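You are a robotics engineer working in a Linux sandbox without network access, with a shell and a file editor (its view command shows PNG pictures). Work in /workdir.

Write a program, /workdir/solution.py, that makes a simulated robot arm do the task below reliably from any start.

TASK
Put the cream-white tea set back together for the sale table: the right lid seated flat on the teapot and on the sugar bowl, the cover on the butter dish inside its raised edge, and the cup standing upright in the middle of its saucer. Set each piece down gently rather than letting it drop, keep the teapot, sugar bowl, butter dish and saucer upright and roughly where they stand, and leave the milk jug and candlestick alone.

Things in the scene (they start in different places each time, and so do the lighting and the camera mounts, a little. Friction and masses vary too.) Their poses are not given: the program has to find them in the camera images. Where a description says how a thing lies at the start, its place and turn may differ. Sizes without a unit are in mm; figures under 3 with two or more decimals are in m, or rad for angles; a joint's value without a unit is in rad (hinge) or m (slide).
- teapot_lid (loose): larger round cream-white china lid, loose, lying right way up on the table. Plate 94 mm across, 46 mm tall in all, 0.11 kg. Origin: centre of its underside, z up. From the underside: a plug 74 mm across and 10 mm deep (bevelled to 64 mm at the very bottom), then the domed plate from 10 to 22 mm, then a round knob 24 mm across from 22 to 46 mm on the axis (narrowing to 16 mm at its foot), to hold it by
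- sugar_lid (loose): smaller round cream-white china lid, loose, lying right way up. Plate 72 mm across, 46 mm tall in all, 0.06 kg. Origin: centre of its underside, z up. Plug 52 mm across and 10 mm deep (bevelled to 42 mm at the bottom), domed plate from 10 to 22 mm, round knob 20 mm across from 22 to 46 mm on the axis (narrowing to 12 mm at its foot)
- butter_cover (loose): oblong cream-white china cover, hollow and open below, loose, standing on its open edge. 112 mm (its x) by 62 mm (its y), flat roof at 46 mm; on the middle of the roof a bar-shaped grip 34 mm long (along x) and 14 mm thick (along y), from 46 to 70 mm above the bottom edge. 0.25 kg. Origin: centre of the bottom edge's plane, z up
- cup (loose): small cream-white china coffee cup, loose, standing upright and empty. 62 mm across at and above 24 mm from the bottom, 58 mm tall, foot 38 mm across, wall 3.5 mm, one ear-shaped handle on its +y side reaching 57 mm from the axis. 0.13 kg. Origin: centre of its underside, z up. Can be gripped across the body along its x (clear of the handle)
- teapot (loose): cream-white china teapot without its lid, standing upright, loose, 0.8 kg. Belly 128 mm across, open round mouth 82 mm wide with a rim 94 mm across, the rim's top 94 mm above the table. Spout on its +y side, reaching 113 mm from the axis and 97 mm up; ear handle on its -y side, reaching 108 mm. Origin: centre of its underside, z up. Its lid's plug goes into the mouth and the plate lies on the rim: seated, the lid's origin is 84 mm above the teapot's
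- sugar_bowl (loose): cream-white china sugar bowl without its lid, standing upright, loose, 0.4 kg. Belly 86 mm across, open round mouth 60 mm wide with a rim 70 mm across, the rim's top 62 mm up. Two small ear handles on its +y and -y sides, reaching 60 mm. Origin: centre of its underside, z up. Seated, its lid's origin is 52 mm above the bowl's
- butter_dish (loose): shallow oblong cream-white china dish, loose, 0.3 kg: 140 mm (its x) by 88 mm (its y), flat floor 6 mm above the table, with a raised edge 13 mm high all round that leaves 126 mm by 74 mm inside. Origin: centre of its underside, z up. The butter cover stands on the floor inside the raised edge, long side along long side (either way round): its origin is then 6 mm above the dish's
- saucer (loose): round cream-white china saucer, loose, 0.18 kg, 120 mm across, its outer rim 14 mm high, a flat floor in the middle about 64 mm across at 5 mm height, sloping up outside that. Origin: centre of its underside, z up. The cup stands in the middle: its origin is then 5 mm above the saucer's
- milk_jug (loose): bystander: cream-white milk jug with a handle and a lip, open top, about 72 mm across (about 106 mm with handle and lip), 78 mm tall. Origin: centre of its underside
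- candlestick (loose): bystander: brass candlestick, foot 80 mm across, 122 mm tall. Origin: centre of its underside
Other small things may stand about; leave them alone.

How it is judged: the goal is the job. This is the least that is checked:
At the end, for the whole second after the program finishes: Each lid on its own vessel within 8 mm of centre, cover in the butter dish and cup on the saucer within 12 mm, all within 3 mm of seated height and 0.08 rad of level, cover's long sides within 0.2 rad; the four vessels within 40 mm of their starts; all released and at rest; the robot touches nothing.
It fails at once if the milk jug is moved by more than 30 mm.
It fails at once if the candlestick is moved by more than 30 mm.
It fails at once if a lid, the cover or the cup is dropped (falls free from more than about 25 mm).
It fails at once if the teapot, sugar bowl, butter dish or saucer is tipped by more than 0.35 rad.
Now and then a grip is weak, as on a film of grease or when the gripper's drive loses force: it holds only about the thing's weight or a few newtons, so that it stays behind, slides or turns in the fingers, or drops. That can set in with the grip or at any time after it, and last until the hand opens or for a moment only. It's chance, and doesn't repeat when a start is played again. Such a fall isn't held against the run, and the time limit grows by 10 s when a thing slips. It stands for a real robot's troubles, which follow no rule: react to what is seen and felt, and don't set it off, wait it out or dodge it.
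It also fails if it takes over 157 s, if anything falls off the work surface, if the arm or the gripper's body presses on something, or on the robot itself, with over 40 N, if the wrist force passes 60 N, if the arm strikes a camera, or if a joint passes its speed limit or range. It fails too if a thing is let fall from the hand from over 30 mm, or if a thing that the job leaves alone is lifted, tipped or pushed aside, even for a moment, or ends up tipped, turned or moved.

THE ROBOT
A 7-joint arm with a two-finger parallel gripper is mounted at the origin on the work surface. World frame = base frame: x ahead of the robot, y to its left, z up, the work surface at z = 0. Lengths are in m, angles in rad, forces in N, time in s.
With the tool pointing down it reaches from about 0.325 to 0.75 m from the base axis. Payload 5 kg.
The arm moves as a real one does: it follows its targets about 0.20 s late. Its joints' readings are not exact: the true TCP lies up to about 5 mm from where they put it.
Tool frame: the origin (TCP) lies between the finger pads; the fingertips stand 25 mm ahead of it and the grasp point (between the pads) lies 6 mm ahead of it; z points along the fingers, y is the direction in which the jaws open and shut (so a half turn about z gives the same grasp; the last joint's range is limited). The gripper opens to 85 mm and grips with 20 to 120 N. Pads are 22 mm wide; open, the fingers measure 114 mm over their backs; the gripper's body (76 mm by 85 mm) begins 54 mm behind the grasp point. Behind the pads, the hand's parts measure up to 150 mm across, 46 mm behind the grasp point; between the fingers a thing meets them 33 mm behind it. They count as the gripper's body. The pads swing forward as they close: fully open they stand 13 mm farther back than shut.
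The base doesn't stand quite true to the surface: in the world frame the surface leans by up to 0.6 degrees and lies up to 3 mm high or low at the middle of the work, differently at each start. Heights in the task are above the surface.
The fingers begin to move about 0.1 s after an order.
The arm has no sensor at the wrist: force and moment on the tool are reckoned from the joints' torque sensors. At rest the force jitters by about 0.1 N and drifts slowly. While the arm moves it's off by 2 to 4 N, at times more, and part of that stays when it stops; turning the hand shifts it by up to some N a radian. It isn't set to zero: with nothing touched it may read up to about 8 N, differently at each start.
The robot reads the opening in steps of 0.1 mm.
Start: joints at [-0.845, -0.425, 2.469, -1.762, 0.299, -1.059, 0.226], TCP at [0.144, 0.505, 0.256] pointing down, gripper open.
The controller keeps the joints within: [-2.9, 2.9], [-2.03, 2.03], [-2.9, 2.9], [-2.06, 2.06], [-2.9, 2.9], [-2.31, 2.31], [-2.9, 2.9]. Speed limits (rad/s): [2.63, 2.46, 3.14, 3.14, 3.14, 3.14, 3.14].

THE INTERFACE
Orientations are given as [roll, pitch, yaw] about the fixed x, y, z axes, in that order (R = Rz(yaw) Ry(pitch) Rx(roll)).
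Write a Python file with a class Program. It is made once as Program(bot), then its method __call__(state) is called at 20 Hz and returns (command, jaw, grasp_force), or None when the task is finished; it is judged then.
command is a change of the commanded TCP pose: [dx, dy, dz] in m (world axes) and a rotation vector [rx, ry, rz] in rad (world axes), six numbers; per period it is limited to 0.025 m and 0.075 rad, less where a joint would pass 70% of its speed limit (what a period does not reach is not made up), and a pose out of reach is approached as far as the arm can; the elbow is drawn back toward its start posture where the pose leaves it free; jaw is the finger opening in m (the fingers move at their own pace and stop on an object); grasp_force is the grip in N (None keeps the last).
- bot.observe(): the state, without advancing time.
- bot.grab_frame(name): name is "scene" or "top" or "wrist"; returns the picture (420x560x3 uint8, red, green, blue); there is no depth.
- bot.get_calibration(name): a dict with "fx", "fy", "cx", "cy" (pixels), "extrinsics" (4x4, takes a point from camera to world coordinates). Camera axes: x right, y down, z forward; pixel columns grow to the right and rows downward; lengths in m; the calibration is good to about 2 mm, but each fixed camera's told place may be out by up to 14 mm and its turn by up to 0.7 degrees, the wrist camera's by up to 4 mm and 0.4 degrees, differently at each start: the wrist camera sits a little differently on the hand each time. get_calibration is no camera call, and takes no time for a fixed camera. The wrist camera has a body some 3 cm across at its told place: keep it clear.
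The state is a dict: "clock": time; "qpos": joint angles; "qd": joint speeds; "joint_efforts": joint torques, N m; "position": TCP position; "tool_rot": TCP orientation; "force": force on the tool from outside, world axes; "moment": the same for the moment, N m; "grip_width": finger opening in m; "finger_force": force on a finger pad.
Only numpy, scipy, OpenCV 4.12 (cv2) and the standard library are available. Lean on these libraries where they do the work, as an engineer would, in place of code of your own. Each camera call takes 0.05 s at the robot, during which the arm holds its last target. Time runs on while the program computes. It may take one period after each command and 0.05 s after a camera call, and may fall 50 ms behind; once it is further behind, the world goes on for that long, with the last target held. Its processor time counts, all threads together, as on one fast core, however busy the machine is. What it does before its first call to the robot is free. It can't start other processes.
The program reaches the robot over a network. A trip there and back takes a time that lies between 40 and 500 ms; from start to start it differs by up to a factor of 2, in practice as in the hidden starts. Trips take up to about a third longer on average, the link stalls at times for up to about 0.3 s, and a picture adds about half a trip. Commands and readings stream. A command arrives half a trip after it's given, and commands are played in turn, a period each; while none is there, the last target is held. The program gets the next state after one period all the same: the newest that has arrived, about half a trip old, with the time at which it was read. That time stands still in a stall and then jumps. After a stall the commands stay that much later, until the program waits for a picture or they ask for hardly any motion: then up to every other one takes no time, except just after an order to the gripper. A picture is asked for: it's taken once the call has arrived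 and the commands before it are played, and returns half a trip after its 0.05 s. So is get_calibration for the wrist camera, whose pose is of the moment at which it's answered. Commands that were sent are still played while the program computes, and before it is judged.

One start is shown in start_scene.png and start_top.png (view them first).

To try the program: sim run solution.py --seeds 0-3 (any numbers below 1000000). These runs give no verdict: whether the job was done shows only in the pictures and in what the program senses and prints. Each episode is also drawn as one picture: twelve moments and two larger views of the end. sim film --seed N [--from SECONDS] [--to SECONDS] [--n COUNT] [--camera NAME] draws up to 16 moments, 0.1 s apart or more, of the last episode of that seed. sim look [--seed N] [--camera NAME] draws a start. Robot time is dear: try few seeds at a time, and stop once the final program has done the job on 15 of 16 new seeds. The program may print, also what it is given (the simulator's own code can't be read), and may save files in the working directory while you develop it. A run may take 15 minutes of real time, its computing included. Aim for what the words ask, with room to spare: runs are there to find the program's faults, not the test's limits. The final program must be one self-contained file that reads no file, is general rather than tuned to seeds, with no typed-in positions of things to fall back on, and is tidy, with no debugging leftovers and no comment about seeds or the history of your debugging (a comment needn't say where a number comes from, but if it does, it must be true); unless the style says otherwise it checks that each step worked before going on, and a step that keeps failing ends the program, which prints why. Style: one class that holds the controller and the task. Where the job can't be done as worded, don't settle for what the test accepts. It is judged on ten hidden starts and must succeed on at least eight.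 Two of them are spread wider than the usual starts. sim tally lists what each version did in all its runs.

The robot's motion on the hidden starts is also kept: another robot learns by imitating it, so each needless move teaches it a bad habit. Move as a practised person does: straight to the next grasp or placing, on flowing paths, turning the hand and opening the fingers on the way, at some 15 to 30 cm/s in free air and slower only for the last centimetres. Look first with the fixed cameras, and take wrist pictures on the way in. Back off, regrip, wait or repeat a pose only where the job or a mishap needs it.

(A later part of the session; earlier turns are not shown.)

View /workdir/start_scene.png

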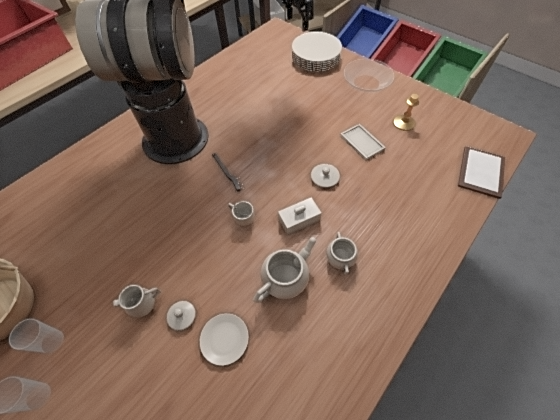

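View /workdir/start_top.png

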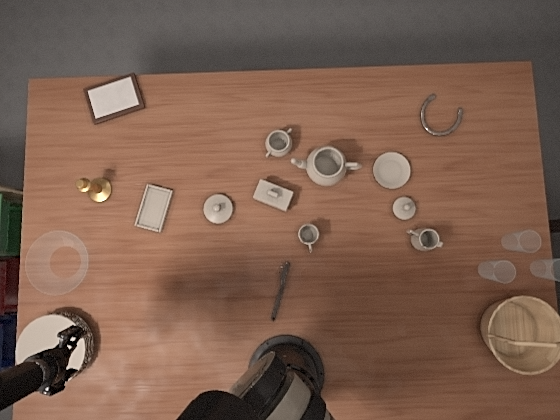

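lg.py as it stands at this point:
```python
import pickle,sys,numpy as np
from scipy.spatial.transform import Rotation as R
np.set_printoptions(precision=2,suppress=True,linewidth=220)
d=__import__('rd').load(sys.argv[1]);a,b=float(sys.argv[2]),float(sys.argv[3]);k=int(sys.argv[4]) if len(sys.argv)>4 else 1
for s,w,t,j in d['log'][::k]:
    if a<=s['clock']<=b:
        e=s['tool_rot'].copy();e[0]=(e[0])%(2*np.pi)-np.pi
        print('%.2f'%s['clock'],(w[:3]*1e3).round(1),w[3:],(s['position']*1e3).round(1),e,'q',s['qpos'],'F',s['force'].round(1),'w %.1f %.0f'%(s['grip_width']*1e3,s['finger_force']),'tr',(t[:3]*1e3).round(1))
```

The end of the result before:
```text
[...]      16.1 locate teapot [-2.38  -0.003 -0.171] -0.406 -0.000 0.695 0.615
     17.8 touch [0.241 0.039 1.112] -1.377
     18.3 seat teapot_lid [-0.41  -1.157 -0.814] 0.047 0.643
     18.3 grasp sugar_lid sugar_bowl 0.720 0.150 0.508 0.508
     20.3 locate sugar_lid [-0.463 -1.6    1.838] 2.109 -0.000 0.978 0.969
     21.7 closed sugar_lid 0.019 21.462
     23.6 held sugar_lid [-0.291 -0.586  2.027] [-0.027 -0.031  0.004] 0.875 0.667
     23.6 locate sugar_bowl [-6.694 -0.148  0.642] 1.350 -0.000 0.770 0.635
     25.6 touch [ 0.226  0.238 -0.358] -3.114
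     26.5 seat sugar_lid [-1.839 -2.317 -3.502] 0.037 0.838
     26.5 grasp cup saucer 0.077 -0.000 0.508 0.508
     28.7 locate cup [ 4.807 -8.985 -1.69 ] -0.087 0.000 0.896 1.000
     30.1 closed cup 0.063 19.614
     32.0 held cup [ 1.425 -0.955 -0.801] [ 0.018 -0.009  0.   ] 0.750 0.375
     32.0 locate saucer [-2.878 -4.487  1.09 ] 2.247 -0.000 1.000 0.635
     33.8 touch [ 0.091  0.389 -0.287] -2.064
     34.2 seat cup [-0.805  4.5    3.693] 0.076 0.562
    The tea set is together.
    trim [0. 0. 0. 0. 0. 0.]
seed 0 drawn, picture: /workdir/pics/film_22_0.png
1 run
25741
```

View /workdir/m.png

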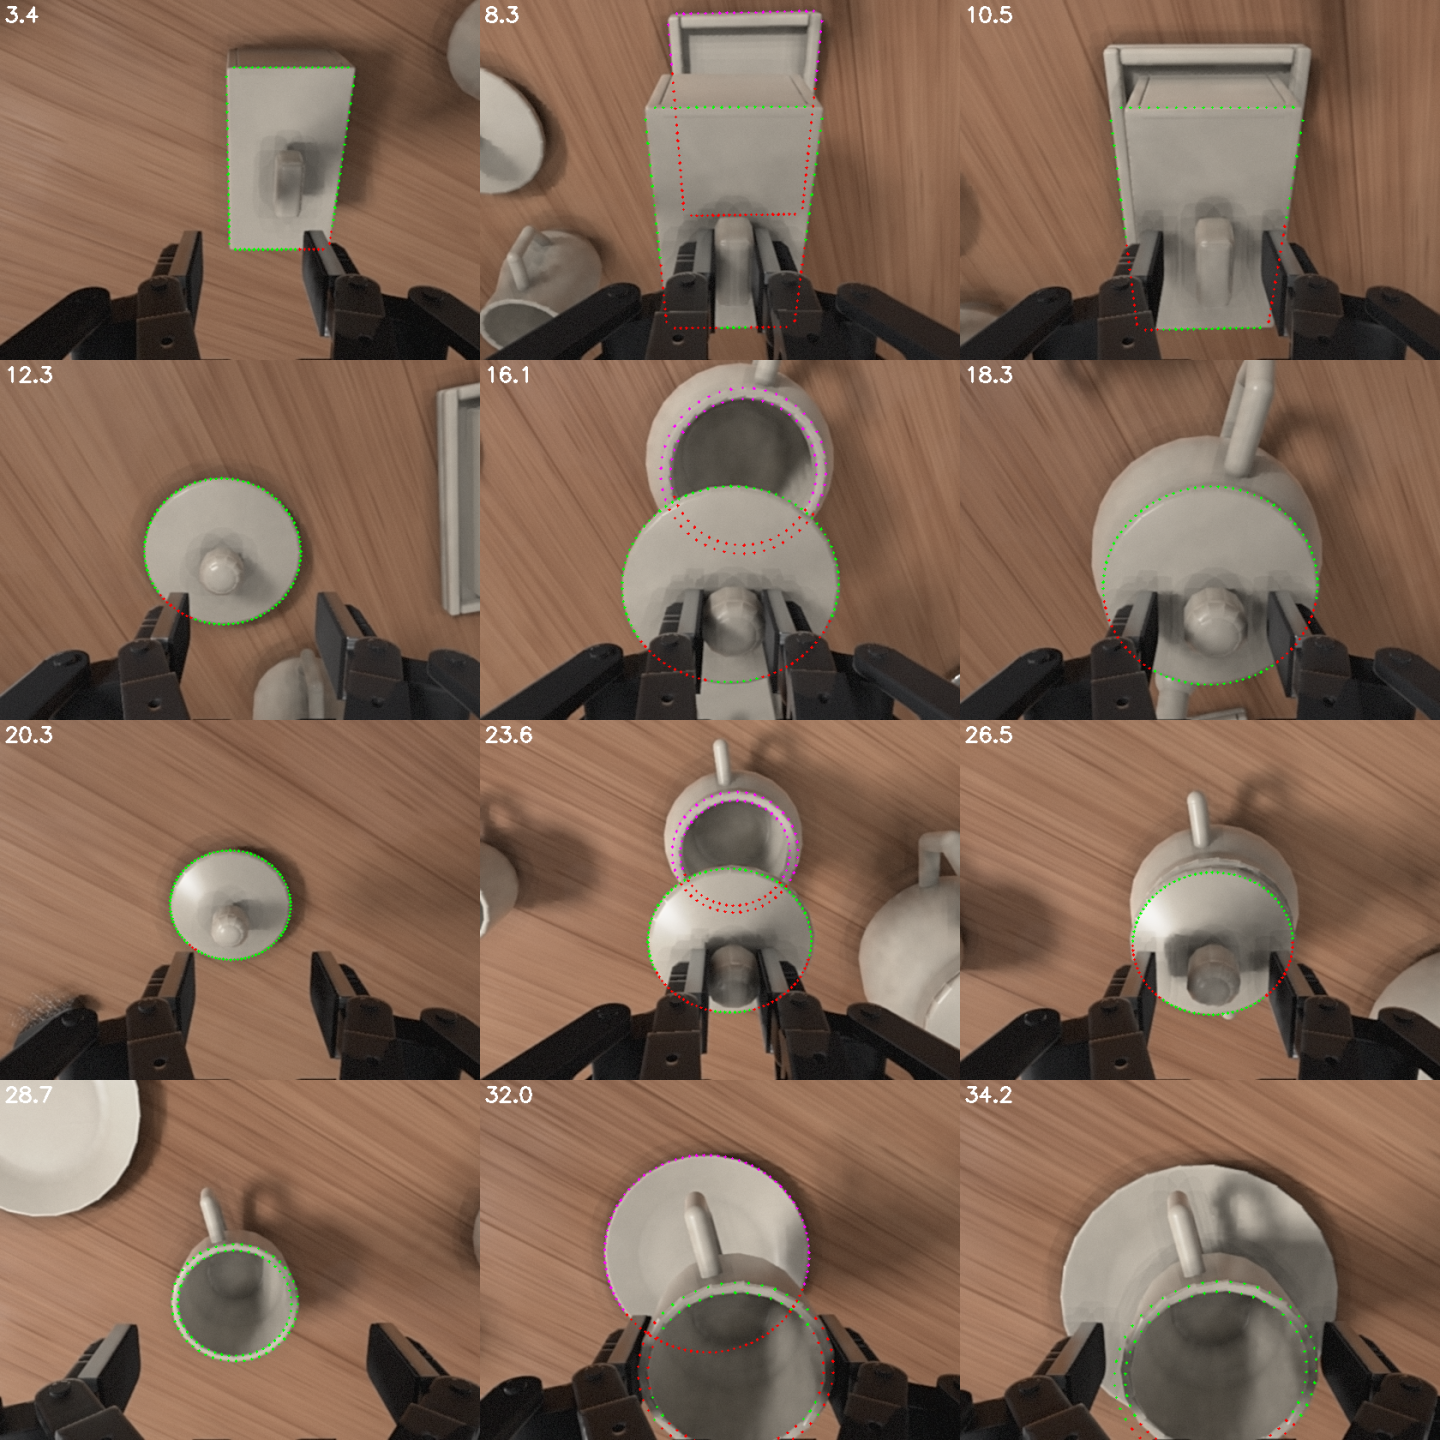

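```bash
cd /workdir; for r in "4.4 5.4" "8.0 11.0" "13.4 14.1" "17 18.4" "25.0 26.6" "29.7 30.6" "33.2 34.4"; do python3 lg.py 25741 $r | sed 's/q \[[^]]*\]//; s/tr.*//'; echo; done
```

```text
4.42 [447.9 201.9  78.9] [0.   0.25 0.46] [447.5 201.6  82.3] [-0.    0.25  0.46]  F [ 3.8  2.3 -8.9] w 40.0 0 
4.47 [447.9 201.9  78.9] [0.   0.25 0.46] [447.7 201.9  81. ] [-0.    0.25  0.47]  F [ 4.5  2.  -8.1] w 40.0 0 
4.53 [447.9 201.9  78.9] [0.   0.25 0.46] [447.8 202.3  80.5] [-0.    0.25  0.47]  F [ 4.4  1.6 -7.3] w 40.0 0 
4.58 [447.9 201.9  78.9] [0.   0.25 0.46] [447.9 202.5  80.2] [0.   0.25 0.47]  F [ 4.4  1.7 -7.5] w 40.0 0 
4.62 [447.9 201.9  78.9] [0.   0.25 0.46] [448.  202.7  80. ] [0.   0.25 0.47]  F [ 4.   1.6 -7.5] w 34.1 0 
4.67 [447.9 201.9  78.9] [0.   0.25 0.46] [448.  202.8  79.9] [0.   0.25 0.47]  F [ 3.9  1.6 -7.7] w 27.9 0 
4.72 [447.9 201.9  78.9] [0.   0.25 0.46] [447.9 202.9  79.7] [0.   0.25 0.46]  F [ 4.8  1.2 -5.1] w 19.2 2 
4.78 [447.9 201.9  79. ] [0.   0.25 0.46] [447.9 202.8  79.6] [0.   0.25 0.46]  F [ 1.4  3.5 13.4] w 13.4 27 
4.83 [447.9 201.9  79.4] [0.   0.25 0.46] [447.9 202.8  79.6] [0.   0.25 0.46]  F [ 3.3  6.2 14.8] w 13.4 27 
4.87 [447.9 201.9  80.4] [0.   0.25 0.46] [447.9 202.8  79.6] [0.   0.25 0.46]  F [3.5 4.2 5. ] w 13.4 26 
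4.92 [447.9 201.9  82.7] [0.   0.25 0.46] [447.9 202.8  79.7] [0.   0.25 0.46]  F [3.5 2.9 3.8] w 13.4 26 
4.97 [447.9 201.9  86.4] [0.   0.25 0.47] [447.9 202.8  79.6] [0.   0.25 0.46]  F [3.6 3.6 6.7] w 13.4 26 
5.03 [448.  201.8  91.9] [0.   0.25 0.47] [447.9 202.8  79.6] [0.   0.25 0.46]  F [3.5 3.7 3.3] w 13.4 26 
5.08 [448.  201.7  99.3] [0.   0.25 0.47] [447.9 202.8  79.7] [0.   0.25 0.46]  F [  4.1   1.6 -10. ] w 13.4 24 
5.12 [448.1 201.3 108.5] [0.   0.25 0.47] [448.  202.7  79.9] [0.   0.25 0.46]  F [  3.6   1.6 -10.2] w 13.4 24 
5.17 [448.3 200.2 118.9] [0.   0.25 0.48] [448.1 202.5  80.5] [0.   0.25 0.46]  F [  3.6   1.7 -10.2] w 13.4 24 
5.22 [448.7 198.1 129.6] [0.   0.25 0.49] [447.7 201.9  82. ] [0.   0.25 0.46]  F [  3.9   1.8 -10.2] w 13.4 24 
5.28 [449.4 194.6 139.7] [0.   0.25 0.51] [447.3 201.   84.9] [-0.    0.25  0.46]  F [  3.8   1.7 -11.3] w 13.4 24 
5.32 [450.4 189.4 148.6] [0.   0.25 0.52] [447.2 200.3  88.4] [-0.    0.25  0.46]  F [  4.9   2.5 -13. ] w 13.4 24 
5.38 [451.7 182.6 156.3] [0.   0.25 0.54] [447.2 199.3  95.4] [-0.    0.25  0.47]  F [  4.    2.8 -11.3] w 13.4 24 

8.03 [ 564.8 -395.2  145.5] [0.   0.25 1.3 ] [ 561.  -386.1  169.2] [0.   0.25 1.28]  F [ 2.2  4.1 -9.2] w 13.4 24 
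8.07 [ 564.8 -395.2  145.4] [0.   0.25 1.3 ] [ 561.3 -389.2  161.6] [0.01 0.25 1.28]  F [ 3.1  4.7 -9.9] w 13.4 24 
8.32 [ 564.9 -395.3  145. ] [0.   0.25 1.3 ] [ 564.4 -393.2  147.6] [0.   0.25 1.3 ]  F [ 0.9  3.7 -8.4] w 13.4 24 
8.37 [ 564.9 -395.4  143.9] [0.   0.25 1.3 ] [ 565.4 -393.3  148.3] [-0.    0.25  1.3 ]  F [ 1.2  3.  -8.8] w 13.4 24 
8.42 [ 565.1 -395.6  141.7] [0.   0.25 1.3 ] [ 566.1 -393.6  149.1] [-0.    0.24  1.29]  F [ 0.5  3.6 -8.7] w 13.4 24 
8.45 [ 565.7 -395.6  138.1] [-0.    0.25  1.3 ] [ 566.3 -393.8  149.5] [-0.    0.24  1.29]  F [ 0.8  3.8 -8.5] w 13.4 24 
8.51 [ 566.8 -395.2  132.9] [-0.    0.25  1.3 ] [ 566.5 -394.1  149.6] [-0.01  0.24  1.29]  F [ 1.3  3.9 -8.9] w 13.4 24 
8.56 [ 568.4 -394.3  126.7] [-0.    0.24  1.3 ] [ 566.5 -394.3  149.1] [-0.01  0.24  1.29]  F [ 1.1  4.1 -8.5] w 13.4 24 
8.62 [ 570.2 -393.1  120.1] [-0.01  0.24  1.3 ] [ 566.4 -394.4  147.9] [-0.01  0.24  1.29]  F [ 1.3  3.2 -8.8] w 13.4 24 
8.67 [ 571.7 -392.   113.8] [-0.01  0.24  1.31] [ 566.4 -394.6  146.2] [-0.    0.24  1.29]  F [ 0.8  3.7 -8.5] w 13.4 24 
8.72 [ 572.6 -391.3  108.2] [-0.01  0.24  1.31] [ 566.8 -394.8  143.6] [-0.    0.24  1.3 ]  F [ 1.5  3.4 -8.1] w 13.4 24 
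8.77 [ 572.9 -391.1  103.5] [-0.01  0.24  1.31] [ 567.6 -394.8  140.1] [-0.01  0.24  1.3 ]  F [ 2.   3.5 -8.7] w 13.4 24 
8.82 [ 572.9 -391.2   99.6] [-0.01  0.24  1.31] [ 568.6 -394.8  135.6] [-0.01  0.24  1.3 ]  F [ 1.5  4.5 -8.5] w 13.4 24 
8.86 [ 572.9 -391.2   96.4] [-0.01  0.24  1.31] [ 569.3 -394.7  131.1] [-0.01  0.24  1.3 ]  F [ 2.   3.8 -7.7] w 13.4 24 
8.92 [ 572.9 -391.2   93.8] [-0.01  0.24  1.31] [ 570.1 -393.9  123.8] [-0.01  0.24  1.3 ]  F [ 1.8  3.4 -8.4] w 13.4 24 
8.97 [ 573.  -391.2   91.7] [-0.01  0.24  1.31] [ 570.7 -392.8  117.2] [-0.01  0.24  1.3 ]  F [ 1.1  2.4 -8.9] w 13.4 24 
9.01 [ 573.  -391.2   90. ] [-0.01  0.24  1.31] [ 571.1 -392.   112.1] [-0.    0.24  1.31]  F [ 0.7  2.7 -8.8] w 13.4 24 
9.07 [ 573.  -391.2   88.6] [-0.01  0.24  1.31] [ 571.5 -391.3  106. ] [-0.    0.24  1.31]  F [ 0.5  2.3 -9.3] w 13.4 24 
9.12 [ 573.  -391.2   87.4] [-0.01  0.24  1.31] [ 571.7 -391.2  101.8] [-0.    0.24  1.31]  F [ 1.   2.9 -9.5] w 13.4 24 
9.17 [ 573.  -391.2   86.4] [-0.01  0.24  1.31] [ 571.8 -391.2   98.5] [-0.01  0.24  1.31]  F [ 1.7  3.8 -9.2] w 13.4 24 
9.21 [ 573.  -391.2   85.6] [-0.01  0.24  1.31] [ 572.  -391.2   96.2] [-0.01  0.24  1.31]  F [ 1.5  3.3 -8.6] w 13.4 24 
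9.27 [ 573.  -391.2   85. ] [-0.01  0.24  1.31] [ 572.4 -391.2   93.7] [-0.01  0.24  1.31]  F [ 1.4  3.8 -7.7] w 13.4 24 
9.32 [ 573.  -391.2   84.5] [-0.01  0.24  1.31] [ 572.7 -391.1   92.1] [-0.01  0.24  1.31]  F [ 1.7  3.9 -7.8] w 13.4 24 
9.37 [ 573.  -391.2   83.9] [-0.01  0.24  1.31] [ 573.  -391.    90.7] [-0.01  0.24  1.31]  F [ 2.6  4.2 -8.6] w 13.4 24 
9.41 [ 573.  -391.2   83.4] [-0.01  0.24  1.31] [ 573.1 -391.    89.8] [-0.01  0.24  1.31]  F [ 1.8  3.9 -8.7] w 13.4 24 
9.45 [ 573.  -391.2   82.9] [-0.01  0.24  1.31] [ 573.3 -390.9   88.9] [-0.01  0.24  1.31]  F [ 1.6  3.8 -8.8] w 13.4 24 
9.45 [ 573.  -391.2   82.5] [-0.01  0.24  1.31] [ 573.3 -390.9   88.9] [-0.01  0.24  1.31]  F [ 1.6  3.8 -8.8] w 13.4 24 
9.57 [ 573.  -391.2   82.1] [-0.01  0.24  1.31] [ 573.3 -390.8   86.6] [-0.01  0.24  1.31]  F [ 2.   3.4 -9.1] w 13.4 24 
9.62 [ 573.  -391.2   81.8] [-0.01  0.24  1.31] [ 573.3 -390.8   85.8] [-0.01  0.24  1.31]  F [ 2.1  3.2 -9. ] w 13.4 24 
9.67 [ 573.  -391.2   81.6] [-0.01  0.24  1.31] [ 573.2 -390.8   85.1] [-0.01  0.24  1.31]  F [ 1.6  2.6 -8.7] w 13.4 24 
9.71 [ 573.  -391.2   81.3] [-0.01  0.24  1.31] [ 573.1 -390.8   84.6] [-0.01  0.24  1.31]  F [ 1.7  2.5 -9. ] w 13.4 24 
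9.77 [ 573.  -391.2   81.1] [-0.01  0.24  1.31] [ 573.2 -390.8   84. ] [-0.01  0.24  1.31]  F [ 1.7  2.5 -8.8] w 13.4 24 
9.82 [ 573.  -391.2   80.8] [-0.01  0.24  1.31] [ 573.1 -390.8   83.5] [-0.01  0.24  1.31]  F [ 2.2  2.5 -8.6] w 13.4 24 
9.87 [ 573.  -391.2   80.6] [-0.01  0.24  1.31] [ 573.2 -390.8   83.1] [-0.01  0.24  1.31]  F [ 2.1  2.5 -8.7] w 13.4 24 
9.92 [ 573.  -391.2   80.3] [-0.01  0.24  1.31] [ 573.2 -390.7   82.7] [-0.01  0.24  1.31]  F [ 2.2  2.5 -6.6] w 13.4 24 
9.96 [ 573.  -391.2   82. ] [-0.01  0.24  1.31] [ 573.2 -390.8   82.5] [-0.01  0.24  1.31]  F [ 3.1  2.9 -0.3] w 13.4 25 
10.02 [ 573.  -391.2   82. ] [-0.01  0.24  1.31] [ 573.2 -391.2   82.3] [-0.01  0.24  1.31]  F [2.6 3.8 4. ] w 13.4 26 
10.06 [ 573.  -391.2   82. ] [-0.01  0.24  1.31] [ 573.2 -391.3   82.3] [-0.01  0.24  1.31]  F [3.1 4.6 6.3] w 13.4 26 
10.12 [ 573.  -391.2   82. ] [-0.01  0.24  1.31] [ 573.3 -391.5   82.2] [-0.01  0.24  1.31]  F [3.5 5.3 9.9] w 13.4 27 
10.15 [ 573.  -391.2   82. ] [-0.01  0.24  1.31] [ 573.3 -391.5   82.1] [-0.01  0.24  1.31]  F [ 3.9  5.7 11.9] w 13.4 28 
10.22 [ 573.  -391.2   82. ] [-0.01  0.24  1.31] [ 573.3 -391.6   82.1] [-0.01  0.24  1.31]  F [ 3.6  5.8 13.2] w 13.4 28 
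10.26 [ 573.  -391.2   82. ] [-0.01  0.24  1.31] [ 573.3 -391.5   82. ] [-0.01  0.24  1.31]  F [ 2.1  2.6 -5.7] w 18.2 0 
10.56 [ 573.  -391.2   82.4] [-0.01  0.24  1.31] [ 573.  -391.3   81.9] [-0.01  0.24  1.31]  F [ 2.1  2.7 -6.1] w 39.5 0 
10.62 [ 573.  -391.2   83.5] [-0.01  0.24  1.31] [ 572.9 -391.2   81.9] [-0.01  0.24  1.31]  F [ 2.2  2.7 -6. ] w 39.5 0 
10.66 [ 573.  -391.2   85.7] [-0.01  0.24  1.31] [ 572.9 -391.2   81.9] [-0.01  0.24  1.31]  F [ 2.4  2.5 -6.1] w 39.5 0 
10.72 [ 572.9 -391.2   89.4] [-0.01  0.24  1.31] [ 572.8 -391.2   81.9] [-0.01  0.24  1.31]  F [ 2.3  2.6 -5.9] w 39.5 0 
10.77 [ 572.9 -391.2   95. ] [-0.01  0.24  1.31] [ 572.8 -391.2   81.9] [-0.01  0.24  1.31]  F [ 2.2  2.7 -5.9] w 39.5 0 
10.82 [ 572.8 -391.2  102.3] [-0.01  0.24  1.31] [ 572.6 -391.2   82. ] [-0.01  0.24  1.31]  F [ 2.3  2.6 -5.9] w 39.5 0 
10.87 [ 572.4 -391.1  111. ] [-0.01  0.23  1.3 ] [ 572.3 -391.3   82.2] [-0.01  0.24  1.31]  F [ 2.2  2.9 -6. ] w 39.5 0 
10.92 [ 571.5 -390.8  120. ] [-0.01  0.23  1.3 ] [ 571.9 -391.3   82.9] [-0.01  0.24  1.31]  F [ 2.5  3.2 -7. ] w 39.5 0 
10.97 [ 569.7 -390.4  128.3] [-0.01  0.23  1.29] [ 571.3 -391.3   84.4] [-0.01  0.24  1.31]  F [ 2.7  3.4 -8.2] w 39.5 0 

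13.41 [ 395.8 -348.5   49.2] [0.   0.05 1.11] [ 393.5 -348.3   50. ] [0.01 0.05 1.11]  F [ 0.6  3.4 -6.1] w 50.0 0 
13.45 [ 395.8 -348.5   49.2] [0.   0.05 1.11] [ 394.3 -348.2   49.9] [0.   0.05 1.11]  F [ 0.2  3.9 -6.2] w 50.0 0 
13.51 [ 395.8 -348.5   49.2] [0.   0.05 1.11] [ 395.4 -348.1   50.1] [0.   0.05 1.11]  F [ 0.3  4.  -6.2] w 50.0 0 
13.56 [ 395.8 -348.5   49.2] [0.   0.05 1.11] [ 396.1 -348.    50.4] [-0.    0.05  1.11]  F [ 0.4  4.  -6.8] w 44.1 0 
13.61 [ 395.8 -348.5   49.2] [0.   0.05 1.11] [ 396.5 -347.9   50.5] [-0.    0.05  1.11]  F [ 0.8  3.7 -6.5] w 37.1 0 
13.66 [ 395.8 -348.5   49.2] [0.   0.05 1.11] [ 396.8 -347.9   50.6] [-0.    0.05  1.11]  F [ 0.8  3.2 -7. ] w 30.1 0 
13.71 [ 395.8 -348.5   49.3] [-0.    0.05  1.11] [ 396.9 -347.9   50.6] [-0.    0.05  1.11]  F [-0.3  5.9  8.9] w 23.0 25 
13.76 [ 395.8 -348.5   49.8] [-0.    0.05  1.11] [ 396.9 -348.    50.6] [-0.    0.05  1.11]  F [1.1 6.3 7.9] w 22.9 23 
13.81 [ 395.8 -348.5   51. ] [-0.    0.05  1.11] [ 396.9 -348.2   50.6] [-0.    0.05  1.11]  F [ 1.3  6.9 10.1] w 22.9 23 
13.85 [ 395.8 -348.5   53.3] [-0.    0.05  1.11] [ 396.9 -348.3   50.5] [-0.    0.05  1.11]  F [ 1.5  7.4 12.6] w 22.9 23 
13.91 [ 395.8 -348.5   57. ] [-0.    0.05  1.11] [ 396.9 -348.3   50.5] [-0.    0.05  1.11]  F [ 1.3  7.8 13.5] w 22.9 23 
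13.96 [ 395.8 -348.5   62.4] [-0.    0.05  1.11] [ 396.9 -348.4   50.5] [-0.    0.05  1.11]  F [ 1.2  7.3 10.9] w 22.9 23 
14.01 [ 395.8 -348.5   69.7] [-0.    0.05  1.11] [ 396.9 -348.5   50.6] [-0.    0.05  1.11]  F [1.7 6.  3.3] w 22.9 23 
14.05 [ 395.8 -348.5   79. ] [-0.    0.05  1.11] [ 396.8 -348.7   50.8] [-0.    0.05  1.11]  F [ 1.2  4.2 -7.9] w 22.8 24 
14.10 [ 395.9 -348.5   90.1] [-0.    0.05  1.11] [ 396.6 -348.8   51.3] [-0.    0.05  1.11]  F [ 1.4  4.1 -8.1] w 22.8 24 

17.04 [ 666.8 -192.1  138.8] [-0.02  0.06  1.11] [ 665.1 -192.7  154. ] [-0.02  0.06  1.11]  F [ 2.8  4.  -6.1] w 22.8 24 
17.09 [ 666.8 -192.1  138. ] [-0.02  0.06  1.11] [ 665.5 -192.4  150.7] [-0.02  0.06  1.11]  F [ 2.9  4.2 -5.8] w 22.8 24 
17.15 [ 666.8 -192.1  137.3] [-0.02  0.06  1.11] [ 665.8 -192.2  147.7] [-0.02  0.06  1.11]  F [ 2.4  3.9 -6.5] w 22.8 24 
17.19 [ 666.8 -192.   136.8] [-0.02  0.06  1.11] [ 666.1 -192.1  146. ] [-0.02  0.06  1.11]  F [ 2.7  4.3 -7.2] w 22.8 24 
17.23 [ 666.8 -192.   136.3] [-0.02  0.06  1.11] [ 666.3 -192.1  144.6] [-0.02  0.06  1.11]  F [ 2.5  3.6 -6.7] w 22.8 24 
17.28 [ 666.8 -192.   135.9] [-0.02  0.06  1.11] [ 666.5 -192.1  143.1] [-0.02  0.06  1.11]  F [ 2.9  3.5 -7.3] w 22.8 24 
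17.35 [ 666.8 -192.   135.5] [-0.02  0.06  1.11] [ 666.6 -192.2  141.3] [-0.02  0.06  1.11]  F [ 2.8  3.1 -7.3] w 22.8 24 
17.40 [ 666.8 -192.   135.2] [-0.02  0.06  1.11] [ 666.6 -192.2  140.1] [-0.02  0.06  1.11]  F [ 2.7  2.6 -7.5] w 22.8 24 
17.45 [ 666.8 -192.   134.8] [-0.02  0.06  1.11] [ 666.7 -192.2  139.1] [-0.02  0.06  1.11]  F [ 2.2  2.  -7.6] w 22.8 24 
17.49 [ 666.8 -192.   134.5] [-0.02  0.06  1.11] [ 666.7 -192.2  138.4] [-0.02  0.06  1.11]  F [ 2.3  1.5 -7.9] w 22.8 24 
17.55 [ 666.8 -192.   134.2] [-0.02  0.06  1.11] [ 666.8 -192.1  137.6] [-0.02  0.06  1.11]  F [ 2.2  1.7 -8.3] w 22.8 24 
17.59 [ 666.8 -192.   134. ] [-0.02  0.06  1.11] [ 666.8 -192.   137.1] [-0.02  0.06  1.11]  F [ 1.8  1.9 -8.8] w 22.8 24 
17.65 [ 666.8 -192.   133.7] [-0.02  0.06  1.11] [ 666.9 -191.9  136.6] [-0.02  0.06  1.11]  F [ 1.7  1.6 -9.2] w 22.8 24 
17.69 [ 666.8 -192.   133.5] [-0.02  0.06  1.11] [ 666.9 -191.9  136.3] [-0.02  0.06  1.11]  F [ 1.7  1.8 -7.3] w 22.8 24 
17.74 [ 666.8 -192.   133.2] [-0.02  0.06  1.11] [ 667.  -191.9  135.9] [-0.02  0.06  1.11]  F [ 1.7  1.8 -4.4] w 22.8 24 
17.79 [ 666.8 -192.   135.2] [-0.02  0.06  1.11] [ 667.1 -192.   135.7] [-0.02  0.06  1.11]  F [ 1.9  2.  -2.1] w 22.8 24 
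17.85 [ 666.8 -192.   135.2] [-0.02  0.06  1.11] [ 667.2 -192.   135.5] [-0.02  0.06  1.11]  F [2.2 2.4 0.6] w 22.8 25 
17.90 [ 666.8 -192.   135.2] [-0.02  0.06  1.11] [ 667.2 -192.1  135.3] [-0.02  0.06  1.11]  F [1.5 3.3 6.7] w 22.8 25 
17.95 [ 666.8 -192.   135.2] [-0.02  0.06  1.11] [ 667.3 -192.1  135.2] [-0.02  0.06  1.11]  F [ 0.   4.6 12.9] w 22.8 26 
18.00 [ 666.8 -192.   135.2] [-0.02  0.06  1.11] [ 667.3 -192.1  135.2] [-0.02  0.06  1.11]  F [-0.9  5.1 14.8] w 22.8 26 
18.05 [ 666.8 -192.   135.3] [-0.02  0.06  1.11] [ 667.2 -192.1  135.2] [-0.02  0.06  1.11]  F [ 1.8  2.8 -7.6] w 24.3 0 
18.31 [ 666.8 -192.   135.6] [-0.02  0.06  1.11] [ 666.9 -191.7  135.3] [-0.02  0.05  1.11]  F [ 2.   2.6 -7.9] w 49.0 0 
18.37 [ 666.8 -192.   136.7] [-0.02  0.06  1.11] [ 666.9 -191.7  135.4] [-0.02  0.05  1.11]  F [ 1.9  2.5 -7.9] w 49.0 0 

25.00 [663.4 -17.3 107.6] [0.03 0.12 0.51] [662.9 -17.3 113.9] [0.03 0.12 0.51]  F [ 4.4  2.2 -7.4] w 18.7 23 
25.04 [663.4 -17.3 107.3] [0.03 0.12 0.51] [663.  -17.2 112.9] [0.03 0.12 0.51]  F [ 4.3  1.8 -7.5] w 18.7 23 
25.10 [663.4 -17.3 107. ] [0.03 0.12 0.51] [663.1 -17.1 111.8] [0.03 0.12 0.51]  F [ 4.1  2.4 -7.6] w 18.7 23 
25.15 [663.4 -17.3 106.8] [0.03 0.12 0.51] [663.2 -17.1 111.1] [0.03 0.12 0.51]  F [ 4.8  2.5 -7.8] w 18.7 23 
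25.20 [663.4 -17.3 106.5] [0.03 0.12 0.51] [663.3 -17.1 110.6] [0.03 0.12 0.51]  F [ 4.3  2.6 -7.9] w 18.7 24 
25.25 [663.4 -17.3 106.3] [0.03 0.12 0.51] [663.4 -17.  110.1] [0.03 0.12 0.51]  F [ 4.2  2.1 -7.8] w 18.7 23 
25.30 [663.4 -17.3 106. ] [0.03 0.12 0.51] [663.4 -17.  109.7] [0.03 0.12 0.51]  F [ 3.9  2.5 -7.7] w 18.7 23 
25.35 [663.4 -17.3 105.8] [0.03 0.12 0.51] [663.4 -17.  109.4] [0.03 0.11 0.51]  F [ 4.   2.6 -7.8] w 18.7 23 
25.40 [663.4 -17.3 105.5] [0.03 0.12 0.51] [663.5 -17.  109. ] [0.03 0.11 0.51]  F [ 4.6  2.2 -7.6] w 18.7 23 
25.45 [663.4 -17.3 105.3] [0.03 0.12 0.51] [663.5 -17.  108.6] [0.03 0.11 0.51]  F [ 4.6  2.5 -7.5] w 18.7 23 
25.50 [663.4 -17.3 105. ] [0.03 0.12 0.51] [663.5 -17.  108.3] [0.03 0.11 0.51]  F [ 4.3  2.5 -7.1] w 18.7 23 
25.54 [663.4 -17.3 104.8] [0.03 0.12 0.51] [663.4 -17.  107.9] [0.03 0.11 0.51]  F [ 4.2  2.4 -7. ] w 18.7 23 
25.59 [663.4 -17.3 104.5] [0.03 0.12 0.51] [663.5 -17.  107.6] [0.03 0.11 0.51]  F [ 5.4  2.7 -4.8] w 18.7 24 
25.65 [663.4 -17.3 106.8] [0.03 0.12 0.51] [663.6 -17.  107.3] [0.03 0.11 0.51]  F [ 5.3  3.1 -3.1] w 18.7 24 
25.69 [663.4 -17.3 106.8] [0.03 0.12 0.51] [663.6 -17.  107.1] [0.03 0.11 0.51]  F [ 5.2  3.2 -1.5] w 18.7 24 
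25.75 [663.4 -17.3 106.8] [0.03 0.12 0.51] [663.6 -17.  106.9] [0.03 0.11 0.51]  F [5.  3.6 0.7] w 18.7 24 
25.79 [663.4 -17.3 106.8] [0.03 0.12 0.51] [663.7 -17.  106.8] [0.03 0.11 0.51]  F [4.9 3.8 2.2] w 18.7 24 
25.85 [663.4 -17.3 106.8] [0.03 0.12 0.51] [663.7 -17.  106.6] [0.03 0.11 0.51]  F [4.4 4.2 4.4] w 18.7 24 
25.90 [663.4 -17.3 106.8] [0.03 0.12 0.51] [663.8 -16.9 106.4] [0.03 0.11 0.51]  F [4.  4.8 7.7] w 18.7 25 
25.95 [663.4 -17.3 106.8] [0.03 0.12 0.51] [663.8 -16.9 106.4] [0.03 0.11 0.51]  F [ 3.2  5.2 12.5] w 18.7 25 
25.98 [663.4 -17.3 106.8] [0.03 0.12 0.51] [663.9 -16.9 106.3] [0.03 0.11 0.51]  F [ 3.4  4.9 10.9] w 18.7 25 
26.05 [663.4 -17.3 106.8] [0.03 0.12 0.51] [663.8 -16.9 106.2] [0.03 0.11 0.51]  F [ 3.8  5.7 14.3] w 18.7 25 
26.10 [663.4 -17.3 106.9] [0.03 0.12 0.51] [663.6 -16.9 106.1] [0.03 0.11 0.51]  F [ 4.5  2.4 -4.6] w 24.7 0 
26.56 [663.4 -17.3 107.2] [0.03 0.12 0.51] [663.4 -17.  106.9] [0.03 0.11 0.51]  F [ 4.   1.9 -6.2] w 44.9 0 

29.73 [556.4 113.7  47.9] [ 0.   -0.    0.51] [555.3 111.9  51.7] [-0.    0.01  0.51]  F [ 5.3  2.7 -7.2] w 85.0 0 
29.77 [556.4 113.7  47.9] [ 0.   -0.    0.51] [555.5 112.6  50.6] [-0.    0.    0.51]  F [ 4.5  3.1 -6.9] w 85.0 0 
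29.82 [556.4 113.7  47.9] [ 0.   -0.    0.51] [555.8 113.3  50. ] [-0.    0.    0.51]  F [ 4.6  3.4 -6.4] w 85.0 0 
29.88 [556.4 113.7  47.9] [ 0.   -0.    0.51] [556.1 113.9  49.8] [0.   0.   0.51]  F [ 4.3  3.5 -6.4] w 85.0 0 
29.93 [556.4 113.7  47.9] [ 0.   -0.    0.51] [556.3 114.1  49.6] [ 0.   -0.    0.51]  F [ 4.2  3.2 -6.4] w 85.0 0 
29.98 [556.4 113.7  47.9] [ 0.   -0.    0.51] [556.5 114.4  49.5] [ 0.   -0.    0.51]  F [ 3.5  4.4 -5.8] w 79.5 0 
30.02 [556.4 113.7  47.9] [ 0.   -0.    0.51] [556.6 114.6  49.5] [ 0.   -0.    0.51]  F [ 4.4  3.2 -6.1] w 72.8 0 
30.06 [556.4 113.7  47.9] [ 0.   -0.    0.51] [556.7 114.6  49.4] [ 0.   -0.    0.51]  F [ 4.2  3.4 -5.7] w 68.1 0 
30.12 [556.4 113.7  48. ] [ 0.   -0.    0.51] [556.8 114.6  49.3] [ 0.   -0.    0.51]  F [-1.8  3.1 27.7] w 62.6 20 
30.15 [556.4 113.7  48.4] [ 0.   -0.    0.51] [556.9 114.6  49.3] [ 0.   -0.    0.51]  F [-2.   2.5 26.6] w 62.6 19 
30.15 [556.4 113.7  49.4] [ 0.   -0.    0.51] [556.9 114.6  49.3] [ 0.   -0.    0.51]  F [-2.   2.5 26.6] w 62.6 19 
30.15 [556.4 113.7  51.6] [ 0.   -0.    0.51] [556.9 114.6  49.3] [ 0.   -0.    0.51]  F [-2.   2.5 26.6] w 62.6 19 
30.15 [556.4 113.7  55.4] [ 0.   -0.    0.51] [556.9 114.6  49.3] [ 0.   -0.    0.51]  F [-2.   2.5 26.6] w 62.6 19 
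30.38 [556.4 113.7  60.9] [ 0.   -0.    0.51] [557.  114.6  49.3] [ 0.   -0.    0.51]  F [-1.7  4.3 24.3] w 62.6 19 
30.43 [556.4 113.8  68.3] [ 0.   -0.    0.51] [557.  114.6  49.3] [ 0.   -0.    0.51]  F [-1.3  3.8 24.8] w 62.6 19 
30.48 [556.5 114.2  77.2] [ 0.   -0.    0.51] [557.  114.6  49.3] [ 0.   -0.    0.51]  F [-1.2  3.6 25.3] w 62.6 19 
30.52 [556.7 115.   86.6] [ 0.   -0.    0.51] [557.  114.6  49.3] [ 0.   -0.    0.51]  F [-1.2  3.9 25.3] w 62.6 19 
30.57 [557.  116.7  95.7] [ 0.   -0.    0.51] [557.  114.6  49.3] [ 0.   -0.    0.51]  F [-1.3  3.7 24.7] w 62.6 19 

33.24 [580.8 258.9  56.5] [-0.02 -0.01  0.51] [581.1 259.2  61.4] [-0.02 -0.01  0.51]  F [ 4.2  2.5 -6.4] w 62.4 27 
33.30 [580.8 258.9  56.1] [-0.02 -0.01  0.51] [581.1 259.2  60.5] [-0.02 -0.01  0.51]  F [ 4.7  3.  -6.3] w 62.4 27 
33.33 [580.8 258.9  55.8] [-0.02 -0.01  0.51] [581.1 259.3  60. ] [-0.02 -0.01  0.51]  F [ 4.9  3.2 -6.5] w 62.4 27 
33.40 [580.8 258.9  55.5] [-0.02 -0.01  0.51] [581.  259.4  59. ] [-0.02 -0.01  0.51]  F [ 5.   3.3 -6.2] w 62.4 27 
33.45 [580.8 258.9  55.2] [-0.02 -0.01  0.51] [580.9 259.4  58.3] [-0.02 -0.01  0.51]  F [ 4.9  3.1 -6.4] w 62.4 27 
33.50 [580.8 258.9  55. ] [-0.02 -0.01  0.51] [580.8 259.5  57.7] [-0.02 -0.01  0.51]  F [ 4.7  3.4 -6.6] w 62.4 27 
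33.55 [580.8 258.9  54.7] [-0.02 -0.01  0.51] [580.7 259.5  57.2] [-0.02 -0.01  0.51]  F [ 4.5  3.2 -7.1] w 62.4 27 
33.60 [580.8 258.9  54.5] [-0.02 -0.01  0.51] [580.6 259.5  56.7] [-0.02 -0.01  0.51]  F [ 4.7  2.9 -7.1] w 62.4 27 
33.65 [580.8 258.9  54.2] [-0.02 -0.01  0.51] [580.7 259.4  56.3] [-0.02 -0.01  0.51]  F [ 4.7  3.3 -7.2] w 62.4 27 
33.69 [580.8 258.9  54. ] [-0.02 -0.01  0.51] [580.7 259.3  56.1] [-0.02 -0.01  0.51]  F [ 4.6  3.2 -7.2] w 62.4 27 
33.75 [580.8 258.9  53.7] [-0.02 -0.01  0.51] [580.7 259.3  55.7] [-0.02 -0.01  0.51]  F [ 4.7  3.3 -7.3] w 62.4 27 
33.80 [580.8 258.9  55. ] [-0.02 -0.01  0.51] [580.9 259.3  55.5] [-0.02 -0.01  0.51]  F [4.5 4.4 2.7] w 62.4 27 
33.85 [580.8 258.9  55. ] [-0.02 -0.01  0.51] [581.  259.3  55.4] [-0.02 -0.01  0.51]  F [ 2.9  5.  10.2] w 62.4 28 
33.90 [580.8 258.9  55. ] [-0.02 -0.01  0.51] [581.1 259.3  55.4] [-0.02 -0.01  0.51]  F [ 2.   4.7 14.8] w 62.4 28 
33.95 [580.8 258.9  55. ] [-0.02 -0.01  0.51] [581.1 259.3  55.3] [-0.02 -0.01  0.51]  F [ 0.8  4.3 19.7] w 62.4 29 
33.99 [580.8 258.9  55. ] [-0.02 -0.01  0.51] [581.2 259.3  55.3] [-0.02 -0.01  0.51]  F [ 0.4  4.8 23. ] w 62.4 29 
34.05 [580.8 258.9  55.1] [-0.02 -0.01  0.51] [581.  259.2  55.1] [-0.02 -0.01  0.51]  F [ 4.5  3.2 -4.8] w 68.1 0 
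34.29 [580.8 258.9  55.4] [-0.02 -0.01  0.51] [580.9 259.1  54.8] [-0.02 -0.01  0.51]  F [ 4.4  3.  -5.3] w 84.9 0 
34.33 [580.8 258.9  56.5] [-0.02 -0.01  0.51] [580.9 259.   54.7] [-0.02 -0.01  0.51]  F [ 4.5  3.  -5.5] w 84.9 0 
34.39 [580.8 258.9  58.7] [-0.02 -0.01  0.51] [580.9 259.   54.7] [-0.02 -0.01  0.51]  F [ 4.7  2.9 -5.4] w 84.9 0
```

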